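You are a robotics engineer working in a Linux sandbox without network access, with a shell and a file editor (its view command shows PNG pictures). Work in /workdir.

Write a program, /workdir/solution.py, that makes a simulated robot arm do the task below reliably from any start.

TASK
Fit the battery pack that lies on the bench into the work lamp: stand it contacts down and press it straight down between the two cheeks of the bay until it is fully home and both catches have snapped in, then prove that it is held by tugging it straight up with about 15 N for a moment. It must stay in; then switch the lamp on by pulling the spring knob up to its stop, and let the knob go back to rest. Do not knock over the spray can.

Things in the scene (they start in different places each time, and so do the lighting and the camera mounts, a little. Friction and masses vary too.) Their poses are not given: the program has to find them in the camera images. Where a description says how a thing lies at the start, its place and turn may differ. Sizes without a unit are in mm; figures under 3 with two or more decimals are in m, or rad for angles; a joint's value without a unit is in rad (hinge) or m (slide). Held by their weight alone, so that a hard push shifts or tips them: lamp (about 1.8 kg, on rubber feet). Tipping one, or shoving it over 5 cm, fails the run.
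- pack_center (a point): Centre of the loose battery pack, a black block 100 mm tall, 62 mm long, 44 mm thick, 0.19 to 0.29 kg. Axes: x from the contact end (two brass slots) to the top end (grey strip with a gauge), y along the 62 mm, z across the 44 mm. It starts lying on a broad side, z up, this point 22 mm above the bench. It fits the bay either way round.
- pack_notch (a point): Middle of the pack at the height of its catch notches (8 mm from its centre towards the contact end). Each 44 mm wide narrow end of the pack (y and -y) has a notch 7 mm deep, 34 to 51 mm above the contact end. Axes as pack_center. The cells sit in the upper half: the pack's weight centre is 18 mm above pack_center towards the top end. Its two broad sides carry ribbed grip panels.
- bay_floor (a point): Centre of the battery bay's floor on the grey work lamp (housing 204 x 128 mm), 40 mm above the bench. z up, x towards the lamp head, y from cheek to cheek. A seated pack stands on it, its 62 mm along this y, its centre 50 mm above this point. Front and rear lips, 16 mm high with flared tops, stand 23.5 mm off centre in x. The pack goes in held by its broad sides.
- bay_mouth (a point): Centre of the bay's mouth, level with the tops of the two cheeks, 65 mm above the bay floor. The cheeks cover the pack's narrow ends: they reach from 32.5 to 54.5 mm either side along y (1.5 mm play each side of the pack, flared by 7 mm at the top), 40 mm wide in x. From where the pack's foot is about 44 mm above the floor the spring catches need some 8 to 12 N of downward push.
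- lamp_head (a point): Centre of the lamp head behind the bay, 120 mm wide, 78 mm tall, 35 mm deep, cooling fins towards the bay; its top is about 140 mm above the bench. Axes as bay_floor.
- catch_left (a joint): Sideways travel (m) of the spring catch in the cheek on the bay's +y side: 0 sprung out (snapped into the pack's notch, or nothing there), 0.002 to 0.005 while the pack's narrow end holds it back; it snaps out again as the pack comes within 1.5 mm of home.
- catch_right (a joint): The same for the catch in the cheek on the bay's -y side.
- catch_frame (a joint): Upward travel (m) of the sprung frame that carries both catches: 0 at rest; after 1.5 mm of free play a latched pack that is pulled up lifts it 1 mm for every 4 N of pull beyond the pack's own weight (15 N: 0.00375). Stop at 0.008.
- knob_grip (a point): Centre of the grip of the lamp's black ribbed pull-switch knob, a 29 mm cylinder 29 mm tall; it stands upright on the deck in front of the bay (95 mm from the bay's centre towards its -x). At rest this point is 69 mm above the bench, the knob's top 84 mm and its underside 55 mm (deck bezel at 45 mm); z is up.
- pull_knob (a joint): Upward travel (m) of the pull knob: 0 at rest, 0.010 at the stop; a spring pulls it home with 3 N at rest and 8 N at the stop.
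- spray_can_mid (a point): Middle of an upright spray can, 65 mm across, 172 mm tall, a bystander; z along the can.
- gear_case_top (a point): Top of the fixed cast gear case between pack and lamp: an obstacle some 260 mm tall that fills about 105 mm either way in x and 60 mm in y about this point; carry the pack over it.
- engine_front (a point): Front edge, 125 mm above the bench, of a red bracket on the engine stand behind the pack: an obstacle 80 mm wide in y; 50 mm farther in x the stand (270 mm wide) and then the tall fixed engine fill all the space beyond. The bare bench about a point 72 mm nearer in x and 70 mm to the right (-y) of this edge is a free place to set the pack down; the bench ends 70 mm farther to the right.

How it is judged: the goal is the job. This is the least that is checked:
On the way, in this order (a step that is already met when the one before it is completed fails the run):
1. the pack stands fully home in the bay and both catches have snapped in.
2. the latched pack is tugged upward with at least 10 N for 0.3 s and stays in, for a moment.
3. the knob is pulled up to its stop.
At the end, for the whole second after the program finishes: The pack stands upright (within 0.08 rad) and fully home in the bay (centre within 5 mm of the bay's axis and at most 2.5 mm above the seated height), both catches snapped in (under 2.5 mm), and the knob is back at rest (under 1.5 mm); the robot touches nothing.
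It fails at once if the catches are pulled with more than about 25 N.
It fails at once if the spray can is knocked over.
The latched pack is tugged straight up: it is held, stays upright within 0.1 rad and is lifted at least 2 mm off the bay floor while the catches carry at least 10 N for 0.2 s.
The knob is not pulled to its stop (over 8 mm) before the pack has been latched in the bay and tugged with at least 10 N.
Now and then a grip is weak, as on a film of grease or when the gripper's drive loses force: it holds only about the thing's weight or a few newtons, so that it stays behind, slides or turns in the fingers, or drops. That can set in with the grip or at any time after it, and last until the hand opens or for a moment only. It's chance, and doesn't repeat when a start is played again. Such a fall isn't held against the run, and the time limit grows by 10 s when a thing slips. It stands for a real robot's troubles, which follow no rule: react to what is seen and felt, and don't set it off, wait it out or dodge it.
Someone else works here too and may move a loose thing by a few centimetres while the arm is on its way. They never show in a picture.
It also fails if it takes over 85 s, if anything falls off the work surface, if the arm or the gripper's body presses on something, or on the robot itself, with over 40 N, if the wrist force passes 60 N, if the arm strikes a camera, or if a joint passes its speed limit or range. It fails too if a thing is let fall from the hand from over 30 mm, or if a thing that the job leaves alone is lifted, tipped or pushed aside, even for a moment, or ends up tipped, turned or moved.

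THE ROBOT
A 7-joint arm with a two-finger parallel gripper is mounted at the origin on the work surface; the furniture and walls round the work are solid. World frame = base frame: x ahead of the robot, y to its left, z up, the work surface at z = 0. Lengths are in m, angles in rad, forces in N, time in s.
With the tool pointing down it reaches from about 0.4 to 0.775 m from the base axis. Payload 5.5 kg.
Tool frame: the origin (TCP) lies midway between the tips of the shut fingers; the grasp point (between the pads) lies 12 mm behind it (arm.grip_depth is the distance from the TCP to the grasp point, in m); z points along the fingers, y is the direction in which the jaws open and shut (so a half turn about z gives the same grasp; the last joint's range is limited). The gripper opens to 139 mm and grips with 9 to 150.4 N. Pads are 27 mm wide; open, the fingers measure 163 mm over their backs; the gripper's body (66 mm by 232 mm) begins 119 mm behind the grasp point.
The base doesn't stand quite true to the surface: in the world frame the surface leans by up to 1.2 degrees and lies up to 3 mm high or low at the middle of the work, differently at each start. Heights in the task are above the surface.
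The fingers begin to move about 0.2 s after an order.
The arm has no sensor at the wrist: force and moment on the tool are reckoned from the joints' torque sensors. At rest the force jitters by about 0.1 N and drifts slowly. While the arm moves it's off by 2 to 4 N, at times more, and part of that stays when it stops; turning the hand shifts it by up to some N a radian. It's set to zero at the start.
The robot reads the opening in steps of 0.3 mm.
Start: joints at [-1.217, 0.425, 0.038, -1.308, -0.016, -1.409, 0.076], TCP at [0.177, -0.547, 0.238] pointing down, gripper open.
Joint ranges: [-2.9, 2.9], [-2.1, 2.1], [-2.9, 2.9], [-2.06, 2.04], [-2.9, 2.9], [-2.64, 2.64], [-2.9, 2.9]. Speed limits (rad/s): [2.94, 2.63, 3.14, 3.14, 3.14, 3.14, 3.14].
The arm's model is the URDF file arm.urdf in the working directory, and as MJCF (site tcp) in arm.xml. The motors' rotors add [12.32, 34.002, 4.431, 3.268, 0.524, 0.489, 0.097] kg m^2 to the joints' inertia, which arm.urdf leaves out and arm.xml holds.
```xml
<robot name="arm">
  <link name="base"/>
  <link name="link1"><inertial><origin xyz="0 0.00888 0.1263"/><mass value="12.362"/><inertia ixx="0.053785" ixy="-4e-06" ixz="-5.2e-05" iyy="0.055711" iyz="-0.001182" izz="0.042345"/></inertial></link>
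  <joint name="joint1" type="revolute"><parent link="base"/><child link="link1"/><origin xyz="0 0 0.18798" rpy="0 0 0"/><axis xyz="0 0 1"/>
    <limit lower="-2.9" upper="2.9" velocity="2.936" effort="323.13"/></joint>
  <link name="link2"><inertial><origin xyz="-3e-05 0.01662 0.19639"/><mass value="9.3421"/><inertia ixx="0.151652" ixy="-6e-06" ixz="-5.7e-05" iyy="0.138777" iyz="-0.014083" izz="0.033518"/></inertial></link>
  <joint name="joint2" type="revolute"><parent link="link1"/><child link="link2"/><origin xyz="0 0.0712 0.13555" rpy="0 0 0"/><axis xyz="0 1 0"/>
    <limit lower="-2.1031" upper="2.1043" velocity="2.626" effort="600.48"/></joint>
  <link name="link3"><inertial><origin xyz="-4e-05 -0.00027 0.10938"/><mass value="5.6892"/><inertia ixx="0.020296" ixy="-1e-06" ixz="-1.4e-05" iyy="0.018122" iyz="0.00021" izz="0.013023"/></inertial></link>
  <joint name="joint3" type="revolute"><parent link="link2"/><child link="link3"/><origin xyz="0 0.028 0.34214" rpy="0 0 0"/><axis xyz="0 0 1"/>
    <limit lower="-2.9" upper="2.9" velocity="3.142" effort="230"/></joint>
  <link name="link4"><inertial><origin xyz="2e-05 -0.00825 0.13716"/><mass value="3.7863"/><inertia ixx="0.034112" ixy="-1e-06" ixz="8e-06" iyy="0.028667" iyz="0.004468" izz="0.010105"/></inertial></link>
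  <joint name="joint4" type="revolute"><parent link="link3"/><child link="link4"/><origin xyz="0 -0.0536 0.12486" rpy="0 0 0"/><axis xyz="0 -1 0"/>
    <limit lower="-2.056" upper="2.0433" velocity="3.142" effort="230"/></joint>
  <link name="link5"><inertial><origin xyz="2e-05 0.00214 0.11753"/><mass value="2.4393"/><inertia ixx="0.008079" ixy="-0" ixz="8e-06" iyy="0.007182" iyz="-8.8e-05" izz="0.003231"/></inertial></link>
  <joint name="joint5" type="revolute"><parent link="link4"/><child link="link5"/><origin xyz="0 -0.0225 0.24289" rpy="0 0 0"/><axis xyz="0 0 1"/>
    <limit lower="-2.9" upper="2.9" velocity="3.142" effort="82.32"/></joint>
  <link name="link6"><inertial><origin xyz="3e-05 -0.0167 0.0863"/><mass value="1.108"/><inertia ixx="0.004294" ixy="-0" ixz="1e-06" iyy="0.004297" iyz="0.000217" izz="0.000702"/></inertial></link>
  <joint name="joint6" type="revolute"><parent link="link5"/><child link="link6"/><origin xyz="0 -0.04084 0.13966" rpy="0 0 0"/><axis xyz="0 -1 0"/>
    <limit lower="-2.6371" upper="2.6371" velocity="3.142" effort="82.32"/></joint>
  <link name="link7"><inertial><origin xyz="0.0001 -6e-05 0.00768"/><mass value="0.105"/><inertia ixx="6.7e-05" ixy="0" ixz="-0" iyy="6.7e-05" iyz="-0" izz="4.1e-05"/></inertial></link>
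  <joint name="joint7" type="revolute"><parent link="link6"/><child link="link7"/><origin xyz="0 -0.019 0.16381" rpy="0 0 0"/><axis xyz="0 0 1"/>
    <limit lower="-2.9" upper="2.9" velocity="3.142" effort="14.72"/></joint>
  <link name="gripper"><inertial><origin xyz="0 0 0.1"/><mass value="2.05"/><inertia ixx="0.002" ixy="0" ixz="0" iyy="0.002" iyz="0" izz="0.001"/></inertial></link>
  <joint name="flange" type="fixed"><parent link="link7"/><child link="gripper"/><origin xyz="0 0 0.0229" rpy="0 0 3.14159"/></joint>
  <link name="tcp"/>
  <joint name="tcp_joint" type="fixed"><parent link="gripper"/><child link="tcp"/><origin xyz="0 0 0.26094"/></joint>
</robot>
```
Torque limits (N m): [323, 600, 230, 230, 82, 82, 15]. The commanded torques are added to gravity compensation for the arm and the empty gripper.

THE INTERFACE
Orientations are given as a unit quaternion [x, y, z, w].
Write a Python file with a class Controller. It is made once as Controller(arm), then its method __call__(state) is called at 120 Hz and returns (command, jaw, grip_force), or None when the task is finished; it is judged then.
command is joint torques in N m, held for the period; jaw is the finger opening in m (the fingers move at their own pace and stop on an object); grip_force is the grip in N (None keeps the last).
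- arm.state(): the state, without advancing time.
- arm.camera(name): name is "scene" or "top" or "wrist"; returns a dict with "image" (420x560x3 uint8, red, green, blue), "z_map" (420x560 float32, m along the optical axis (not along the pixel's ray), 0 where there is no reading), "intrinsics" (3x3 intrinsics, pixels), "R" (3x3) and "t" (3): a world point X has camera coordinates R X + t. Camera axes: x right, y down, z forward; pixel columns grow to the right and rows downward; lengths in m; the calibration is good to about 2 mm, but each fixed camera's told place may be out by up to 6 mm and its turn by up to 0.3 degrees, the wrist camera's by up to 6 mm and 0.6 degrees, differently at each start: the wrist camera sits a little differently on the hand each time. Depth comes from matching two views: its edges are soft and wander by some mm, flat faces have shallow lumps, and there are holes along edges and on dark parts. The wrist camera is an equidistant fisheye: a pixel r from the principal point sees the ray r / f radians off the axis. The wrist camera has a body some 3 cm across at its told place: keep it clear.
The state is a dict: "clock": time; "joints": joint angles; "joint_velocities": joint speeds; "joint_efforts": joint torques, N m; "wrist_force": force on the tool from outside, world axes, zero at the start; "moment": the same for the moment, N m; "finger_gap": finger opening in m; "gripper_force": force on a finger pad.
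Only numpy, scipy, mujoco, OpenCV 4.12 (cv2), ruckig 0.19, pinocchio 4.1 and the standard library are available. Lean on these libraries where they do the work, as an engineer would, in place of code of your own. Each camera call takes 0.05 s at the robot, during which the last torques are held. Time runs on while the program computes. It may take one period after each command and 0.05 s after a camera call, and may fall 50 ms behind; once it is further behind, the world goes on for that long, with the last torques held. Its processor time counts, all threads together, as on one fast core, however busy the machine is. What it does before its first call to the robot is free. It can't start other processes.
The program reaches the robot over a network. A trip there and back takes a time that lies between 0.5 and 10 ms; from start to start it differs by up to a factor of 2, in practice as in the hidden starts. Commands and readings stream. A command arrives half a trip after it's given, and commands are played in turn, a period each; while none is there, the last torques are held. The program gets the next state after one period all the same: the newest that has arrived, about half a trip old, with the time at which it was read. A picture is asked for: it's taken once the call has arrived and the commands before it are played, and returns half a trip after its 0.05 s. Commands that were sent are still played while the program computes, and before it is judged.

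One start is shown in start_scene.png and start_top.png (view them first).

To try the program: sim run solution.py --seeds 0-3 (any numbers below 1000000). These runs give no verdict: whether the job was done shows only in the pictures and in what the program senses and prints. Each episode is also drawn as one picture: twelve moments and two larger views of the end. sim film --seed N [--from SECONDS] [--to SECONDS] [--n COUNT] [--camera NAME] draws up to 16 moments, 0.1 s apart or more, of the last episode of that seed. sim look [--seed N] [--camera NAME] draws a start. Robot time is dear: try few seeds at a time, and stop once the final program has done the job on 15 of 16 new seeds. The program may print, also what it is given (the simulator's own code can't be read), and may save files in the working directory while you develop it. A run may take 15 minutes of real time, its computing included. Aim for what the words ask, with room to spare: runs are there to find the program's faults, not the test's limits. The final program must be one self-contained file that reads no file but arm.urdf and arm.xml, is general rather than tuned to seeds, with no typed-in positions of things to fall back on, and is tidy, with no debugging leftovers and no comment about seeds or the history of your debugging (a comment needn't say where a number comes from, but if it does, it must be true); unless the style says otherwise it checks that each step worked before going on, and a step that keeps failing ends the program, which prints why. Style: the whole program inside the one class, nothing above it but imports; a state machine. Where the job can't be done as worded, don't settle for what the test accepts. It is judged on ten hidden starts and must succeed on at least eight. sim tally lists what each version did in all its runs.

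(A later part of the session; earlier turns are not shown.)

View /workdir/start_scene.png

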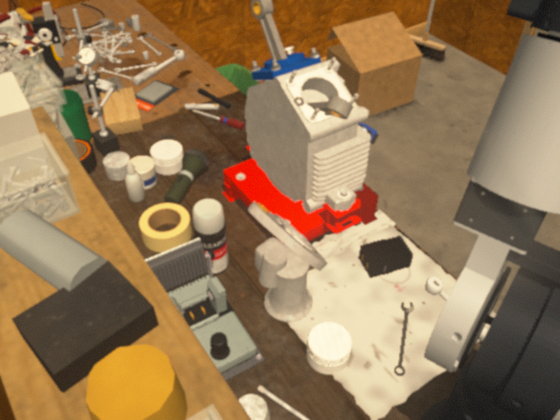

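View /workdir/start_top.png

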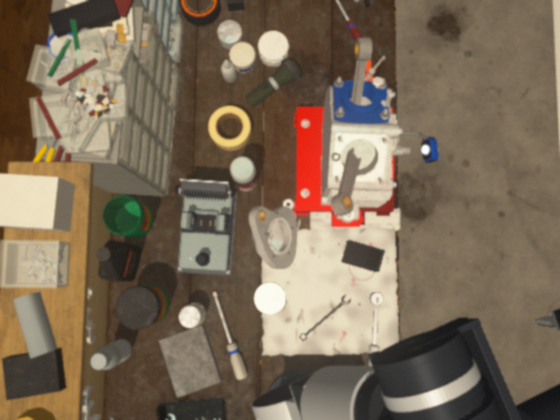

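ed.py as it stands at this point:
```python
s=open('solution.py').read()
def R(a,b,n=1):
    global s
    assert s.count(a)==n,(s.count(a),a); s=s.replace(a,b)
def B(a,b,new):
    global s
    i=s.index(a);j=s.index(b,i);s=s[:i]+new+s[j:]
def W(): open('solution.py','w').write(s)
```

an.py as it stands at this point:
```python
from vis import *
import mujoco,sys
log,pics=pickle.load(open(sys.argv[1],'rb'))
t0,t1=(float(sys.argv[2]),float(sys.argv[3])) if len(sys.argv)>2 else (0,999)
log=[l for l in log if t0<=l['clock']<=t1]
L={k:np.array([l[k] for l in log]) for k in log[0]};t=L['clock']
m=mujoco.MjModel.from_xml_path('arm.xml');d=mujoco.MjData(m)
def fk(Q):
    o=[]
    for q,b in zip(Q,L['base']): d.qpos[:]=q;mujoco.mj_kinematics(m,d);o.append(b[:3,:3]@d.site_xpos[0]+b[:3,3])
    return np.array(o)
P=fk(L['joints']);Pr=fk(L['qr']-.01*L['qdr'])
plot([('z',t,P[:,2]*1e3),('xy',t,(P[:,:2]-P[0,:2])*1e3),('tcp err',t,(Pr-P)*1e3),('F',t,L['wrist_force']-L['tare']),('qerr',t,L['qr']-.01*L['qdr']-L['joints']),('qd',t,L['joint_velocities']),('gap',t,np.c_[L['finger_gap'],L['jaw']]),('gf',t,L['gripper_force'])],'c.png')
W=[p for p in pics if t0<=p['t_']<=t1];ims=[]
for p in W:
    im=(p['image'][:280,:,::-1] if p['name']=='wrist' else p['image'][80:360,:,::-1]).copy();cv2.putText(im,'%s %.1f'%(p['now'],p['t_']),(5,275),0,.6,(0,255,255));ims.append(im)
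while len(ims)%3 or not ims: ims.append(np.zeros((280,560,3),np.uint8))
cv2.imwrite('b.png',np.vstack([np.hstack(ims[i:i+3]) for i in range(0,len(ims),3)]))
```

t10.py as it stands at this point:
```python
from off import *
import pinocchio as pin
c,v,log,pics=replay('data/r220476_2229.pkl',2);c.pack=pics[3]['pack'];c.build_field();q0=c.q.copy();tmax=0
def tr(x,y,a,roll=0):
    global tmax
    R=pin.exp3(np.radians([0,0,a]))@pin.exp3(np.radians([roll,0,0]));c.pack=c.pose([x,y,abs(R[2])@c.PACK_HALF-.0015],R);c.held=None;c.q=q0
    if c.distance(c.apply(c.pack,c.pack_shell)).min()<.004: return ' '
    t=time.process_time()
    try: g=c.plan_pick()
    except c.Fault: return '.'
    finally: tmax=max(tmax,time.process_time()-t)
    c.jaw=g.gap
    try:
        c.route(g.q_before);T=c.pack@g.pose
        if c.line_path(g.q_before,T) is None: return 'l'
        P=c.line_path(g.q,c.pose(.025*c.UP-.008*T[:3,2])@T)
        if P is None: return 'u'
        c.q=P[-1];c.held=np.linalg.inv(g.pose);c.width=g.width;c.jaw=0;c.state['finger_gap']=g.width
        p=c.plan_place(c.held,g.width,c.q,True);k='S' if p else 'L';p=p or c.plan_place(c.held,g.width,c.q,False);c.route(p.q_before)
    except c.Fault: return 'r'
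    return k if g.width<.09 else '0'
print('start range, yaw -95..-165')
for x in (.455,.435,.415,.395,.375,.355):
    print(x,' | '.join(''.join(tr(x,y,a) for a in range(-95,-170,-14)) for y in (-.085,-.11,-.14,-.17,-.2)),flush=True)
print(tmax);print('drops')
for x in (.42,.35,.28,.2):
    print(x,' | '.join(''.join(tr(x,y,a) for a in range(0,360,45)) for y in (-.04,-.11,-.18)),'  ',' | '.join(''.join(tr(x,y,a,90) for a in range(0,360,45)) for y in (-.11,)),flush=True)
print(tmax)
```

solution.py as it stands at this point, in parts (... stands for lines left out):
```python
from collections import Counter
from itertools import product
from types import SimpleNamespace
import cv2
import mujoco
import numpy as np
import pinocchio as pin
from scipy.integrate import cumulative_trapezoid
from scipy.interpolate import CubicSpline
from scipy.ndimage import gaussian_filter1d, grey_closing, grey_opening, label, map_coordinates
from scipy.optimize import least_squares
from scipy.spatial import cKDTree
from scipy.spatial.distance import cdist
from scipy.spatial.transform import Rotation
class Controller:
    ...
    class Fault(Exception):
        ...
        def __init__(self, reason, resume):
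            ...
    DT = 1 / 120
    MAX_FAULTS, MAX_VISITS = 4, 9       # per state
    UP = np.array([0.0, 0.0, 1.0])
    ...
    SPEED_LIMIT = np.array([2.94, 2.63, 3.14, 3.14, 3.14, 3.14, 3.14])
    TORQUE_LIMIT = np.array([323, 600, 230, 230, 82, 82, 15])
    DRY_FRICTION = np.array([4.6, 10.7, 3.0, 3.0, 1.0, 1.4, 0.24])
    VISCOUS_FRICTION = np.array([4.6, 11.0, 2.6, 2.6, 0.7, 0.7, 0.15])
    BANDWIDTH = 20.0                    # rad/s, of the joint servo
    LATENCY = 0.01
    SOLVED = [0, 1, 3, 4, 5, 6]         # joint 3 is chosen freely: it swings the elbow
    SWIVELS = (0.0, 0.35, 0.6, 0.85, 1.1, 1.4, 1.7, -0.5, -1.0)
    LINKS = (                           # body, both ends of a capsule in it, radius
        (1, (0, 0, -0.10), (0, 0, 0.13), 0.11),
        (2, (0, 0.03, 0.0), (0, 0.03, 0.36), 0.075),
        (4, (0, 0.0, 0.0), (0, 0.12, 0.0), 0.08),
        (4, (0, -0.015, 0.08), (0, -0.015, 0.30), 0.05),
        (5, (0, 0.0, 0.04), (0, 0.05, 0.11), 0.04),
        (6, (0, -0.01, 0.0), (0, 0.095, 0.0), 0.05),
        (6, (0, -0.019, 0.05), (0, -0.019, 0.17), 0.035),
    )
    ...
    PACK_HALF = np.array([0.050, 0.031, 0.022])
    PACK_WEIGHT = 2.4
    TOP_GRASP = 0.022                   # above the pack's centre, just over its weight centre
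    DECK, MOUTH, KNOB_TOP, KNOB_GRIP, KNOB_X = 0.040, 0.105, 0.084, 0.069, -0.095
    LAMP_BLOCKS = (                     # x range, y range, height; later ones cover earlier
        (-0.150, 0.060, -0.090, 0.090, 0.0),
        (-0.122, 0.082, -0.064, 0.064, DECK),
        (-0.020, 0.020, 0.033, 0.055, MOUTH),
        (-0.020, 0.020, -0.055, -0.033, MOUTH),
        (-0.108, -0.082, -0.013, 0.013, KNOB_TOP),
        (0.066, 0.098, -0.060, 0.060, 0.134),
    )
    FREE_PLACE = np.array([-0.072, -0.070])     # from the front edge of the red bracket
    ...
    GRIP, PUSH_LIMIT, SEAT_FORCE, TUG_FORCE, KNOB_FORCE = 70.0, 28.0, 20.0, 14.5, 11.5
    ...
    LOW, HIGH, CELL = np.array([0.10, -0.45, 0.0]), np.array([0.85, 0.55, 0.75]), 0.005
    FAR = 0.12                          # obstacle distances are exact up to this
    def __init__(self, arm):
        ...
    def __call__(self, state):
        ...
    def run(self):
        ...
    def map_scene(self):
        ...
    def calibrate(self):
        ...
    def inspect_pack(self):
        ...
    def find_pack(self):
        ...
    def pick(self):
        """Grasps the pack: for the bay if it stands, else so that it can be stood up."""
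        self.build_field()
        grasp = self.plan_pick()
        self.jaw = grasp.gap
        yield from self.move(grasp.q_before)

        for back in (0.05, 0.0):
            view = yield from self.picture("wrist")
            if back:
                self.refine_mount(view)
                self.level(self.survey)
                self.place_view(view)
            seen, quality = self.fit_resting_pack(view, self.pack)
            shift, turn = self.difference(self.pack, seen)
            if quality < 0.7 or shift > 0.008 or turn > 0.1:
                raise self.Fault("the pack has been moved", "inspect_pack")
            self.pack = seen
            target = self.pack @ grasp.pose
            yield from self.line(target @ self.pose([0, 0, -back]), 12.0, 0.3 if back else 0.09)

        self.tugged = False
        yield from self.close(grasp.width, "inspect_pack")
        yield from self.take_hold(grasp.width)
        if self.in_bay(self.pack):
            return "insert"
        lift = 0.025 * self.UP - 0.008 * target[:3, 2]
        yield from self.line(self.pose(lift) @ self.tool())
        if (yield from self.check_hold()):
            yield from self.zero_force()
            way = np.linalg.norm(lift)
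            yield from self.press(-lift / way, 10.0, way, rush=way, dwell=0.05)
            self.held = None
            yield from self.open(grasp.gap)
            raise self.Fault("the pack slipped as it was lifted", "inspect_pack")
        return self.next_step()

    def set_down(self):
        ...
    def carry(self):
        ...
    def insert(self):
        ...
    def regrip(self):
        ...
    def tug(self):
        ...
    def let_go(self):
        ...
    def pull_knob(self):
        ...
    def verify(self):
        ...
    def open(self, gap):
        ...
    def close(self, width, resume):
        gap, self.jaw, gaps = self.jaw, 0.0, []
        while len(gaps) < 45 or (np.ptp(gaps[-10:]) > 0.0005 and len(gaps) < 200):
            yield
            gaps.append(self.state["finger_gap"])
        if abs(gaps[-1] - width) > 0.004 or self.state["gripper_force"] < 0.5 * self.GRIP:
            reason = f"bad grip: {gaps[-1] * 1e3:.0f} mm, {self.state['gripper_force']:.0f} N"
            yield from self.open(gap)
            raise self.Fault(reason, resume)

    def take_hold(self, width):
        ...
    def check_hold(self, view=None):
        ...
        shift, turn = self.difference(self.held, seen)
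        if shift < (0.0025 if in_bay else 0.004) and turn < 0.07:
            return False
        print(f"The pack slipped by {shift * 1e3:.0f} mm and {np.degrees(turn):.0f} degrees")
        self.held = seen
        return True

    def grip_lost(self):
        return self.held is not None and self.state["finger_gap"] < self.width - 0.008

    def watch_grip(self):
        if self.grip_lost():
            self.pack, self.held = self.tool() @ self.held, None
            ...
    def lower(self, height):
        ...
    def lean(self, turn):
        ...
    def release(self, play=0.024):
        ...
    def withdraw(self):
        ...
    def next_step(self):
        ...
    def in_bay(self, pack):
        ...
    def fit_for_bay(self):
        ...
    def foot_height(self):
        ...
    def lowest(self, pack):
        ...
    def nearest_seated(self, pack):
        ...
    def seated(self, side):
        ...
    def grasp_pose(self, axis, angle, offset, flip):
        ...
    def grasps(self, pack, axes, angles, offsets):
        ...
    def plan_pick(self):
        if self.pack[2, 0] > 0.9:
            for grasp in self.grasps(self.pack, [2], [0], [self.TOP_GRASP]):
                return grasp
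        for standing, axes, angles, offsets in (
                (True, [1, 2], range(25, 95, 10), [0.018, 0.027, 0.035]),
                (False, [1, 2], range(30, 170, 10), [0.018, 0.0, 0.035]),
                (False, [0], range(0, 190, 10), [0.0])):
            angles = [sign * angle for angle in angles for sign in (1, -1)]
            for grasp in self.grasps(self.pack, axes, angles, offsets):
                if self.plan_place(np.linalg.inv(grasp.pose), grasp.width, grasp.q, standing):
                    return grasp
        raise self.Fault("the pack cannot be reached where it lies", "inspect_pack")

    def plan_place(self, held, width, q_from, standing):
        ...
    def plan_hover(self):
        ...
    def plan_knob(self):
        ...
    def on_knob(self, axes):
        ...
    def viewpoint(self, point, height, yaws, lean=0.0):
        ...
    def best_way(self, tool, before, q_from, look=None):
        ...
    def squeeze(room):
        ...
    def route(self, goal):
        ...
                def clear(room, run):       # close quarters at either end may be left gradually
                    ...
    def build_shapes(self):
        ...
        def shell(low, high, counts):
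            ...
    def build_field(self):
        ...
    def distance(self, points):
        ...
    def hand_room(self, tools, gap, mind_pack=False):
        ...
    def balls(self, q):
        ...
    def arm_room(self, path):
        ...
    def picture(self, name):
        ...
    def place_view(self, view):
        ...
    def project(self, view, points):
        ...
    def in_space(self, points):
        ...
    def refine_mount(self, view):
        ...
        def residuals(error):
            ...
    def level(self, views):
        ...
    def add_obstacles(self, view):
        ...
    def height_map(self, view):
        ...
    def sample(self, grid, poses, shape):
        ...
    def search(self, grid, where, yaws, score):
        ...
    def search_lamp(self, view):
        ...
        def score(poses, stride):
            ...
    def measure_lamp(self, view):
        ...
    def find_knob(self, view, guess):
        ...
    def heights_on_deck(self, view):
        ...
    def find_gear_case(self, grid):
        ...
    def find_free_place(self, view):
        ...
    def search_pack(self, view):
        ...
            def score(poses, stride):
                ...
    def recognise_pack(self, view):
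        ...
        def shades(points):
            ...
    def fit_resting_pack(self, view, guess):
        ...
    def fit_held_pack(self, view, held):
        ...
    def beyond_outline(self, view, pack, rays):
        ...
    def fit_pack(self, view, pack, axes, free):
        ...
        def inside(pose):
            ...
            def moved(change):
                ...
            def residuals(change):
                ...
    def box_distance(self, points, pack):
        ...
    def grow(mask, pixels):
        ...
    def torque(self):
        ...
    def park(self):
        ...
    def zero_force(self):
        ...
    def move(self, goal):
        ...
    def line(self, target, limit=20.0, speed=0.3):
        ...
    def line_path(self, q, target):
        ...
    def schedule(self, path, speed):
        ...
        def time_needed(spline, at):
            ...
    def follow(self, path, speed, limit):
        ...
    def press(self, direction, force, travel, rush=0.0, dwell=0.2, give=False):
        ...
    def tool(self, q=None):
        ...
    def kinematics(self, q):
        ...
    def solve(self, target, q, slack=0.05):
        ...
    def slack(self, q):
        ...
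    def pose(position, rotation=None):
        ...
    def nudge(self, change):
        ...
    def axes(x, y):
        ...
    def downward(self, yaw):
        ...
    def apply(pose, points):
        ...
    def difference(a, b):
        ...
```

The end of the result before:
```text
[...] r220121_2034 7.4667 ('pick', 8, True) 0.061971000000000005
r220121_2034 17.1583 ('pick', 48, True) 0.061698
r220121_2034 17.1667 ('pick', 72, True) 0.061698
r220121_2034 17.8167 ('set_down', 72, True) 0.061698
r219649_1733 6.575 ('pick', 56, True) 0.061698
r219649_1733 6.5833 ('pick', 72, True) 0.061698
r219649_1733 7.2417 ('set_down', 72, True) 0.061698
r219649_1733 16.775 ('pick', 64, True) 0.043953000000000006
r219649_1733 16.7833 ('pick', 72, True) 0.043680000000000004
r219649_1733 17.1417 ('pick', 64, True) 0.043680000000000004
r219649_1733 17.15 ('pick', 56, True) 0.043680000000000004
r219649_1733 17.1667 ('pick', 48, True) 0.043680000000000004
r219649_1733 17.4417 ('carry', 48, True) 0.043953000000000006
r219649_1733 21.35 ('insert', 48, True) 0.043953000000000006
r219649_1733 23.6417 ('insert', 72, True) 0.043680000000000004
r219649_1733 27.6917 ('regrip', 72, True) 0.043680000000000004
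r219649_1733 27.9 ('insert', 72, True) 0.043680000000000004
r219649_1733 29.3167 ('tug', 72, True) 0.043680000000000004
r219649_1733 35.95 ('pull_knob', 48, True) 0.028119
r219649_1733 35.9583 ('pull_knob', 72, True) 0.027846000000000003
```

```bash
cd /workdir; python - <<'E'
from ed import *
R("""        if (yield from self.check_hold()):
            yield from self.zero_force()""","""        if (yield from self.check_hold()) or self.grip_weak():
            yield from self.zero_force()""")
R('"the pack slipped as it was lifted"','"the grip gave way as the pack was lifted"')
R('self.state["gripper_force"] < 0.5 * self.GRIP:','self.grip_weak():')
R("    def grip_lost(self):",'''    def grip_weak(self):
        return self.state["gripper_force"] < 0.85 * self.GRIP

    def grip_lost(self):''')
R("[0.018, 0.0, 0.035])","[0.018, 0.0, 0.03, 0.042])")
W()
E
python - <<'E'
s=open('t10.py').read().split("print('start range")[0].replace("<.004: return ' '","<.0008: return ' '")
s+='''
rng=np.random.default_rng(1);from collections import Counter;C=Counter()
for i in range(260):
    x,y,a=rng.uniform([.365,-.2,-158],[.45,-.11,-97]);r=tr(x,y,a);C[r]+=1
    if r not in 'S ': print(r,round(x,3),round(y,3),round(a))
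print(C,tmax)
'''
open('t11.py','w').write(s)
E
OMP_NUM_THREADS=1 python t11.py
```

```text
Counter({'S': 177, ' ': 83}) 0.4631791959999987
```

```bash
cd /workdir; . ./mk.sh
mk turn "s.now=='set_down' and s.q[6]>-1.5" .9
mk early "s.now=='carry' and T[2,3]>.10" .35
mk look "s.now=='carry' and T[1,3]>.15 and T[2,3]<.21" .5
mk knob "s.now=='pull_knob' and s.jaw==0 and s.state['gripper_force']>60 and not s.parked" 1.0
cat >> i_knob.py <<'E'
    shifted=0
    def carry(s):
        if s.shifted<1: s.shifted=1;s.lamp=s.pose([.02,.025,0])@s.lamp
        return super().carry()
    def pull_knob(s):
        if s.shifted<2: s.shifted=2;D=s.pose([-.02,-.02,0]);s.lamp=D@s.lamp;s.knob=s.knob+D[:3,3];s.pack=D@s.pack
        return super().pull_knob()
E
for p in turn:11 early:13 look:4 knob:8; do sim run i_${p%:*}.py --seeds ${p#*:} ; done
```

```text
seed 11: ran (59.98 s, 3.59 s of it while the program computed)
  peaks (forces smoothed over 0.04 s; joint_speed as a share of its limit): {'wrist_N': 17.96, 'joint_speed': 0.7}
  printed:
    INJECT 7.5167 [ 0.3781 -0.1335  0.0607]
    8.8 s, set_down: the pack fell out of the fingers
    Tug: 14.2 N, 5.1 mm up
    Knob: 11.2 N, seen 9.7 mm up
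    At the end the knob is -0.6 mm and the pack -0.4 mm up
    Done after 58.5 s
    map_scene@0.0 calibrate@0.0 pick@3.0 set_down@7.0 inspect_pack@8.8 pick@11.5 set_down@15.4 inspect_pack@20.4 pick@22.0 set_down@26.6 inspect_pack@31.6 pick@33.7 carry@37.2 insert@41.3 tug@47.4 let_go@50.2 pull_knob@51.3 verify@56.9
    friction [1.14 1.23 0.88 1.14 1.04 1.15 1.12]
    data/r221709_2549.pkl
seed 11 drawn, picture: /workdir/pics/film_35_11.png
1 run
seed 13: ran (32.1 s, 3.08 s of it while the program computed)
  peaks (forces smoothed over 0.04 s; joint_speed as a share of its limit): {'wrist_N': 5.59, 'joint_speed': 0.7}; upsets: ['pack was moved 32 mm at 1.1 s']
  printed:
    INJECT 16.7333 [ 0.3977 -0.1745  0.1003]
    17.8 s, carry: the pack fell out of the fingers
    19.1 s, find_pack: the pack is nowhere to be seen
    19.6 s, find_pack: the pack is nowhere to be seen
    23.9 s, pick: the pack has been moved
    26.5 s, pick: the pack has been moved
    29.1 s, pick: the pack has been moved
    30.4 s, pick: the pack cannot be reached where it lies
    Giving up in pick: the pack cannot be reached where it lies
    map_scene@0.0 calibrate@0.0 pick@3.2 set_down@7.0 inspect_pack@10.8 pick@13.1 carry@16.4 find_pack@17.8 find_pack@19.1 find_pack@19.6 inspect_pack@20.1 pick@22.5 inspect_pack@23.9 pick@25.0 inspect_pack@26.5 pick@27.9 inspect_pack@29.1 pick@30.4
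    friction [1.15 1.19 0.93 1.07 0.97 1.1  1.08]
    data/r221807_2571.pkl
seed 13 drawn, picture: /workdir/pics/film_36_13.png
1 run
seed 4: ran (44.56 s, 3.12 s of it while the program computed)
  peaks (forces smoothed over 0.04 s; joint_speed as a share of its limit): {'wrist_N': 20.19, 'joint_speed': 0.7}
  printed:
    INJECT 21.6583 [0.4614 0.2625 0.209 ]
    The pack slipped by 40 mm and 88 degrees
    22.0 s, carry: the pack has slipped too far in the fingers
    23.0 s, set_down: the pack fell out of the fingers
    Tug: 14.0 N, 4.8 mm up
    Knob: 11.4 N, seen 9.6 mm up
    At the end the knob is -0.1 mm and the pack -0.2 mm up
    Done after 42.8 s
    map_scene@0.0 calibrate@0.0 pick@2.9 set_down@7.0 inspect_pack@11.4 pick@13.9 carry@17.4 set_down@22.0 find_pack@23.0 inspect_pack@25.4 pick@27.9 insert@30.8 tug@31.7 let_go@34.5 pull_knob@35.6 verify@41.1
    friction [1.15 1.21 0.92 1.15 1.03 1.16 1.1 ]
    data/r221930_2591.pkl
seed 4 drawn, picture: /workdir/pics/film_37_4.png
1 run
seed 8: ran (50.06 s, 3.16 s of it while the program computed)
  peaks (forces smoothed over 0.04 s; joint_speed as a share of its limit): {'wrist_N': 18.95, 'joint_speed': 0.7}; upsets: ['pack was moved 16 mm at 3.4 s']
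  printed:
    4.4 s, pick: the pack has been moved
    22.8 s, carry: the bay's contacts are not in view
    Tug: 14.3 N, 4.9 mm up
    36.1 s, pull_knob: the knob is not where it was
    INJECT 38.8917 [0.4022 0.2901 0.0599]
    Knob: 0.9 N, seen -0.0 mm up
    40.9 s, pull_knob: the knob did not come up to its stop
    Knob: 10.7 N, seen 10.0 mm up
    At the end the knob is -0.1 mm and the pack 0.2 mm up
    Done after 48.4 s
    map_scene@0.0 calibrate@0.0 pick@2.8 inspect_pack@4.4 pick@5.3 set_down@8.7 inspect_pack@12.9 pick@15.8 carry@19.2 carry@22.8 insert@24.4 tug@30.7 let_go@33.3 pull_knob@34.4 pull_knob@36.1 pull_knob@41.0 verify@46.7
    friction [1.17 1.25 0.92 1.15 1.03 1.15 1.11]
    data/r222072_2611.pkl
seed 8 drawn, picture: /workdir/pics/film_38_8.png
1 run
```

```bash
cd /workdir; tail -9 data/r221807_2571.txt; python an.py data/r221807_2571.pkl 16 40; cp b.png a.png;python an.py data/r221930_2591.pkl 20 30
```

View /workdir/a.png

View /workdir/b.png

```text
  16.0 pick held fit [ 0.233   0.     -0.3936] 0.3 deg q 1.00
  16.4 pick held fit [ 0.3788  0.     -0.379 ] 0.3 deg q 1.00
  22.5 inspect_pack rest fit [0.2628 0.3789 0.1086] [-3.1897  0.8523 -1.1284] 5.2 deg q 0.88 [ 1.   -0.04 -0.  ]
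  23.9 pick rest fit [0.2645 0.4024 0.1089] [ 1.6824 23.5379  0.275 ] 3.7 deg q 0.95 [ 1.    0.03 -0.  ]
  25.0 inspect_pack rest fit [0.2652 0.3797 0.1087] [ 1.1578 -4.3211 -0.9579] 4.5 deg q 0.89 [ 1.   -0.01  0.  ]
  26.5 pick rest fit [0.2653 0.4051 0.1089] [ 0.1297 25.4587  0.1699] 29.7 deg q 0.84 [0.87 0.49 0.  ]
  27.9 inspect_pack rest fit [0.2644 0.3768 0.1085] [-4.5744 -2.212  -0.7546] 1.9 deg q 0.85 [ 1.    0.04 -0.  ]
  29.1 pick rest fit [0.2644 0.4051 0.1089] [-0.0335 28.3315  0.3662] 4.7 deg q 0.77 [ 0.99  0.12 -0.  ]
  30.4 inspect_pack rest fit [0.2644 0.388  0.1086] [ 1.3742  2.0377 -0.8213] 2.0 deg q 0.95 [ 1.   -0.05 -0.  ]
```

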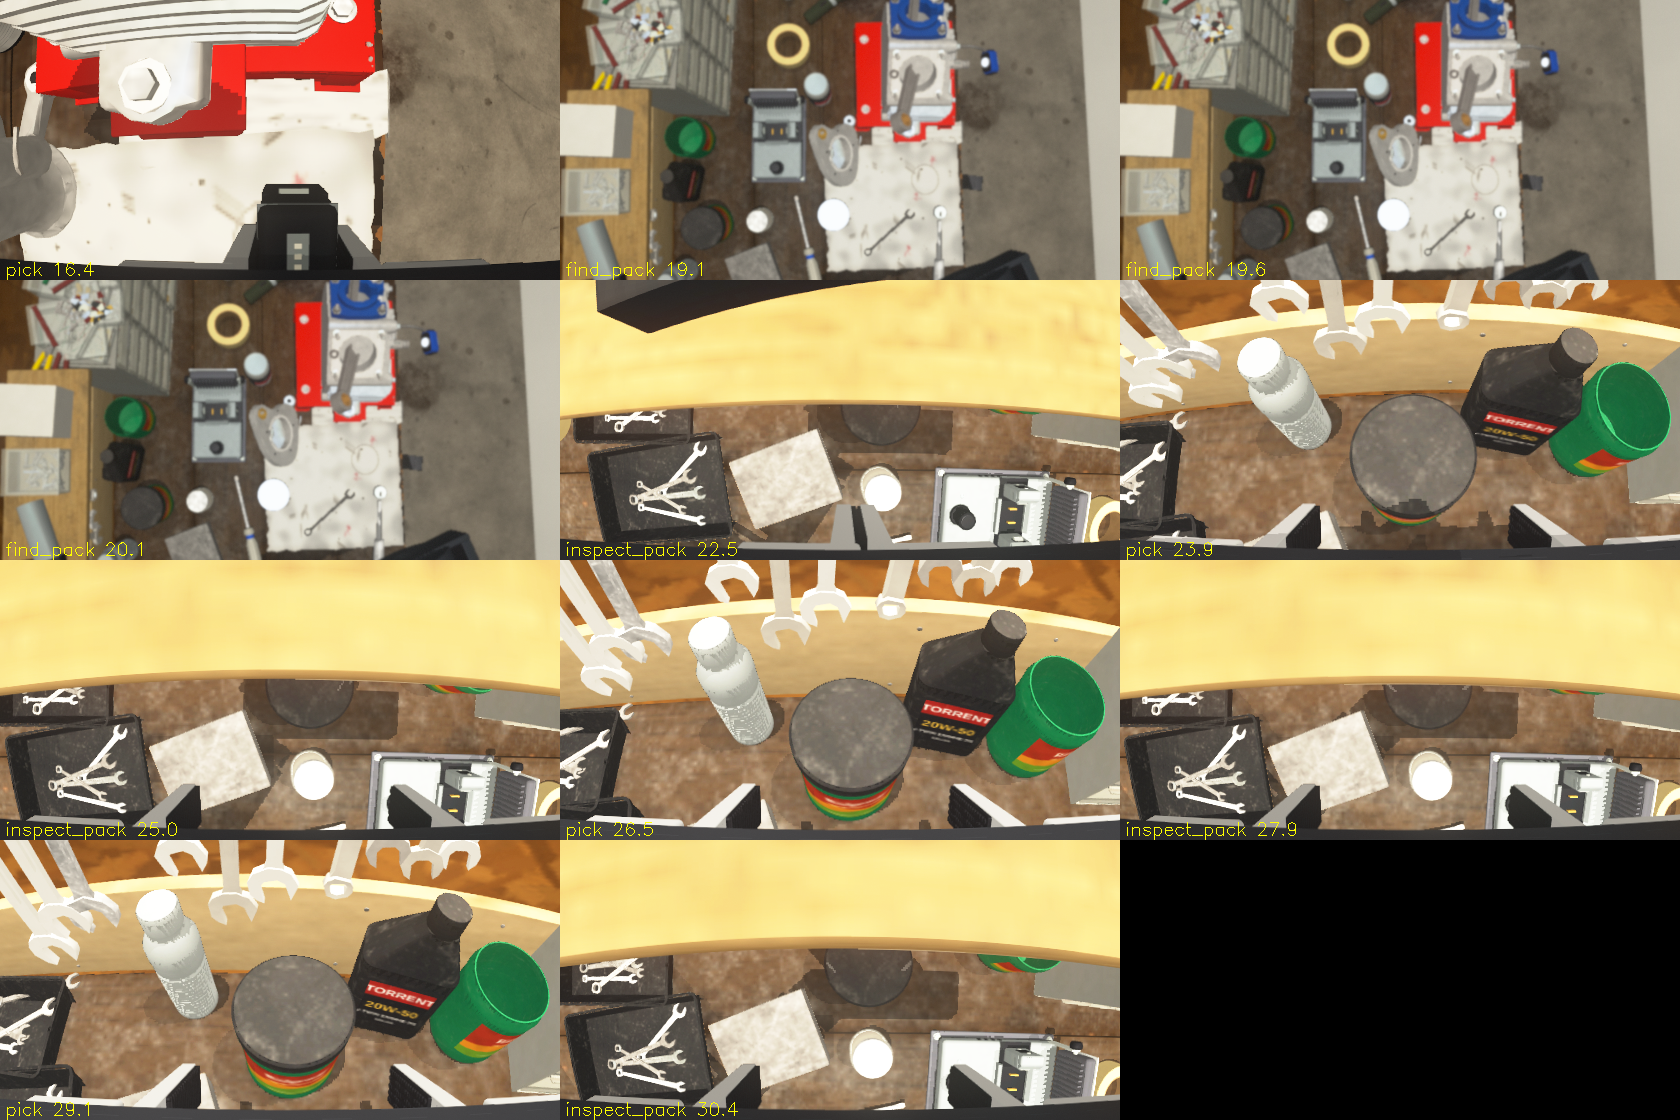

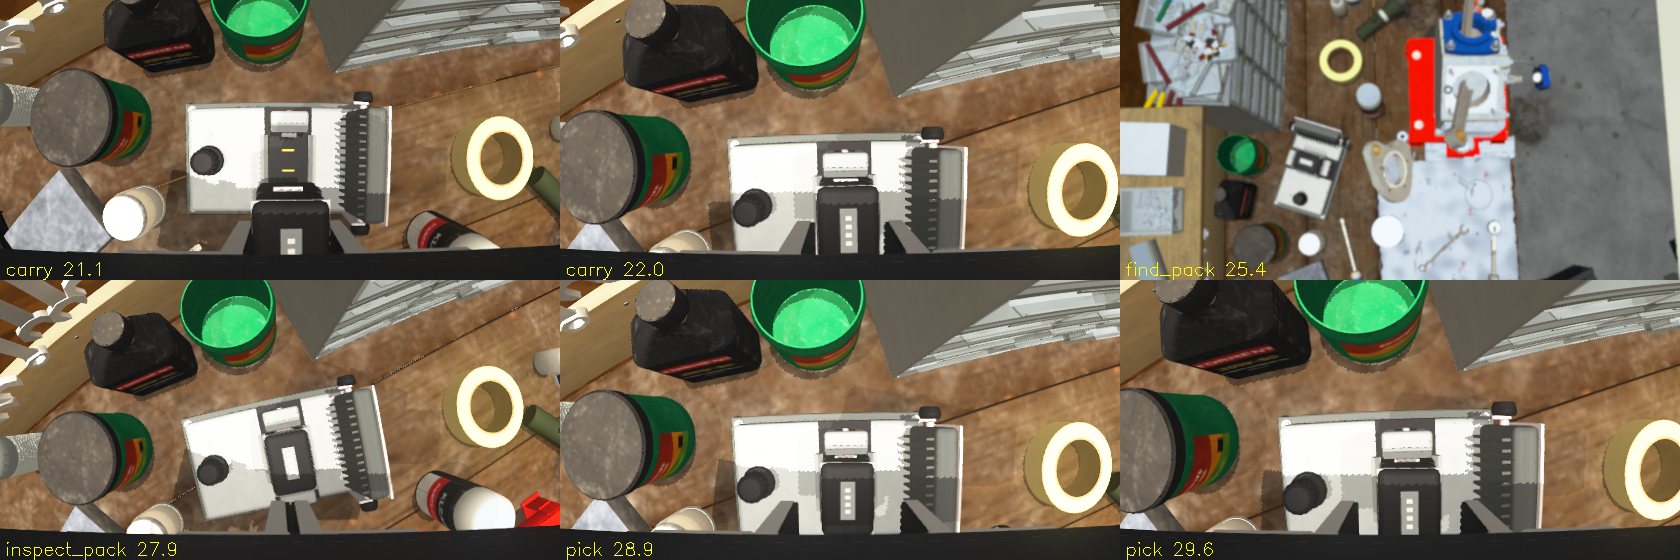

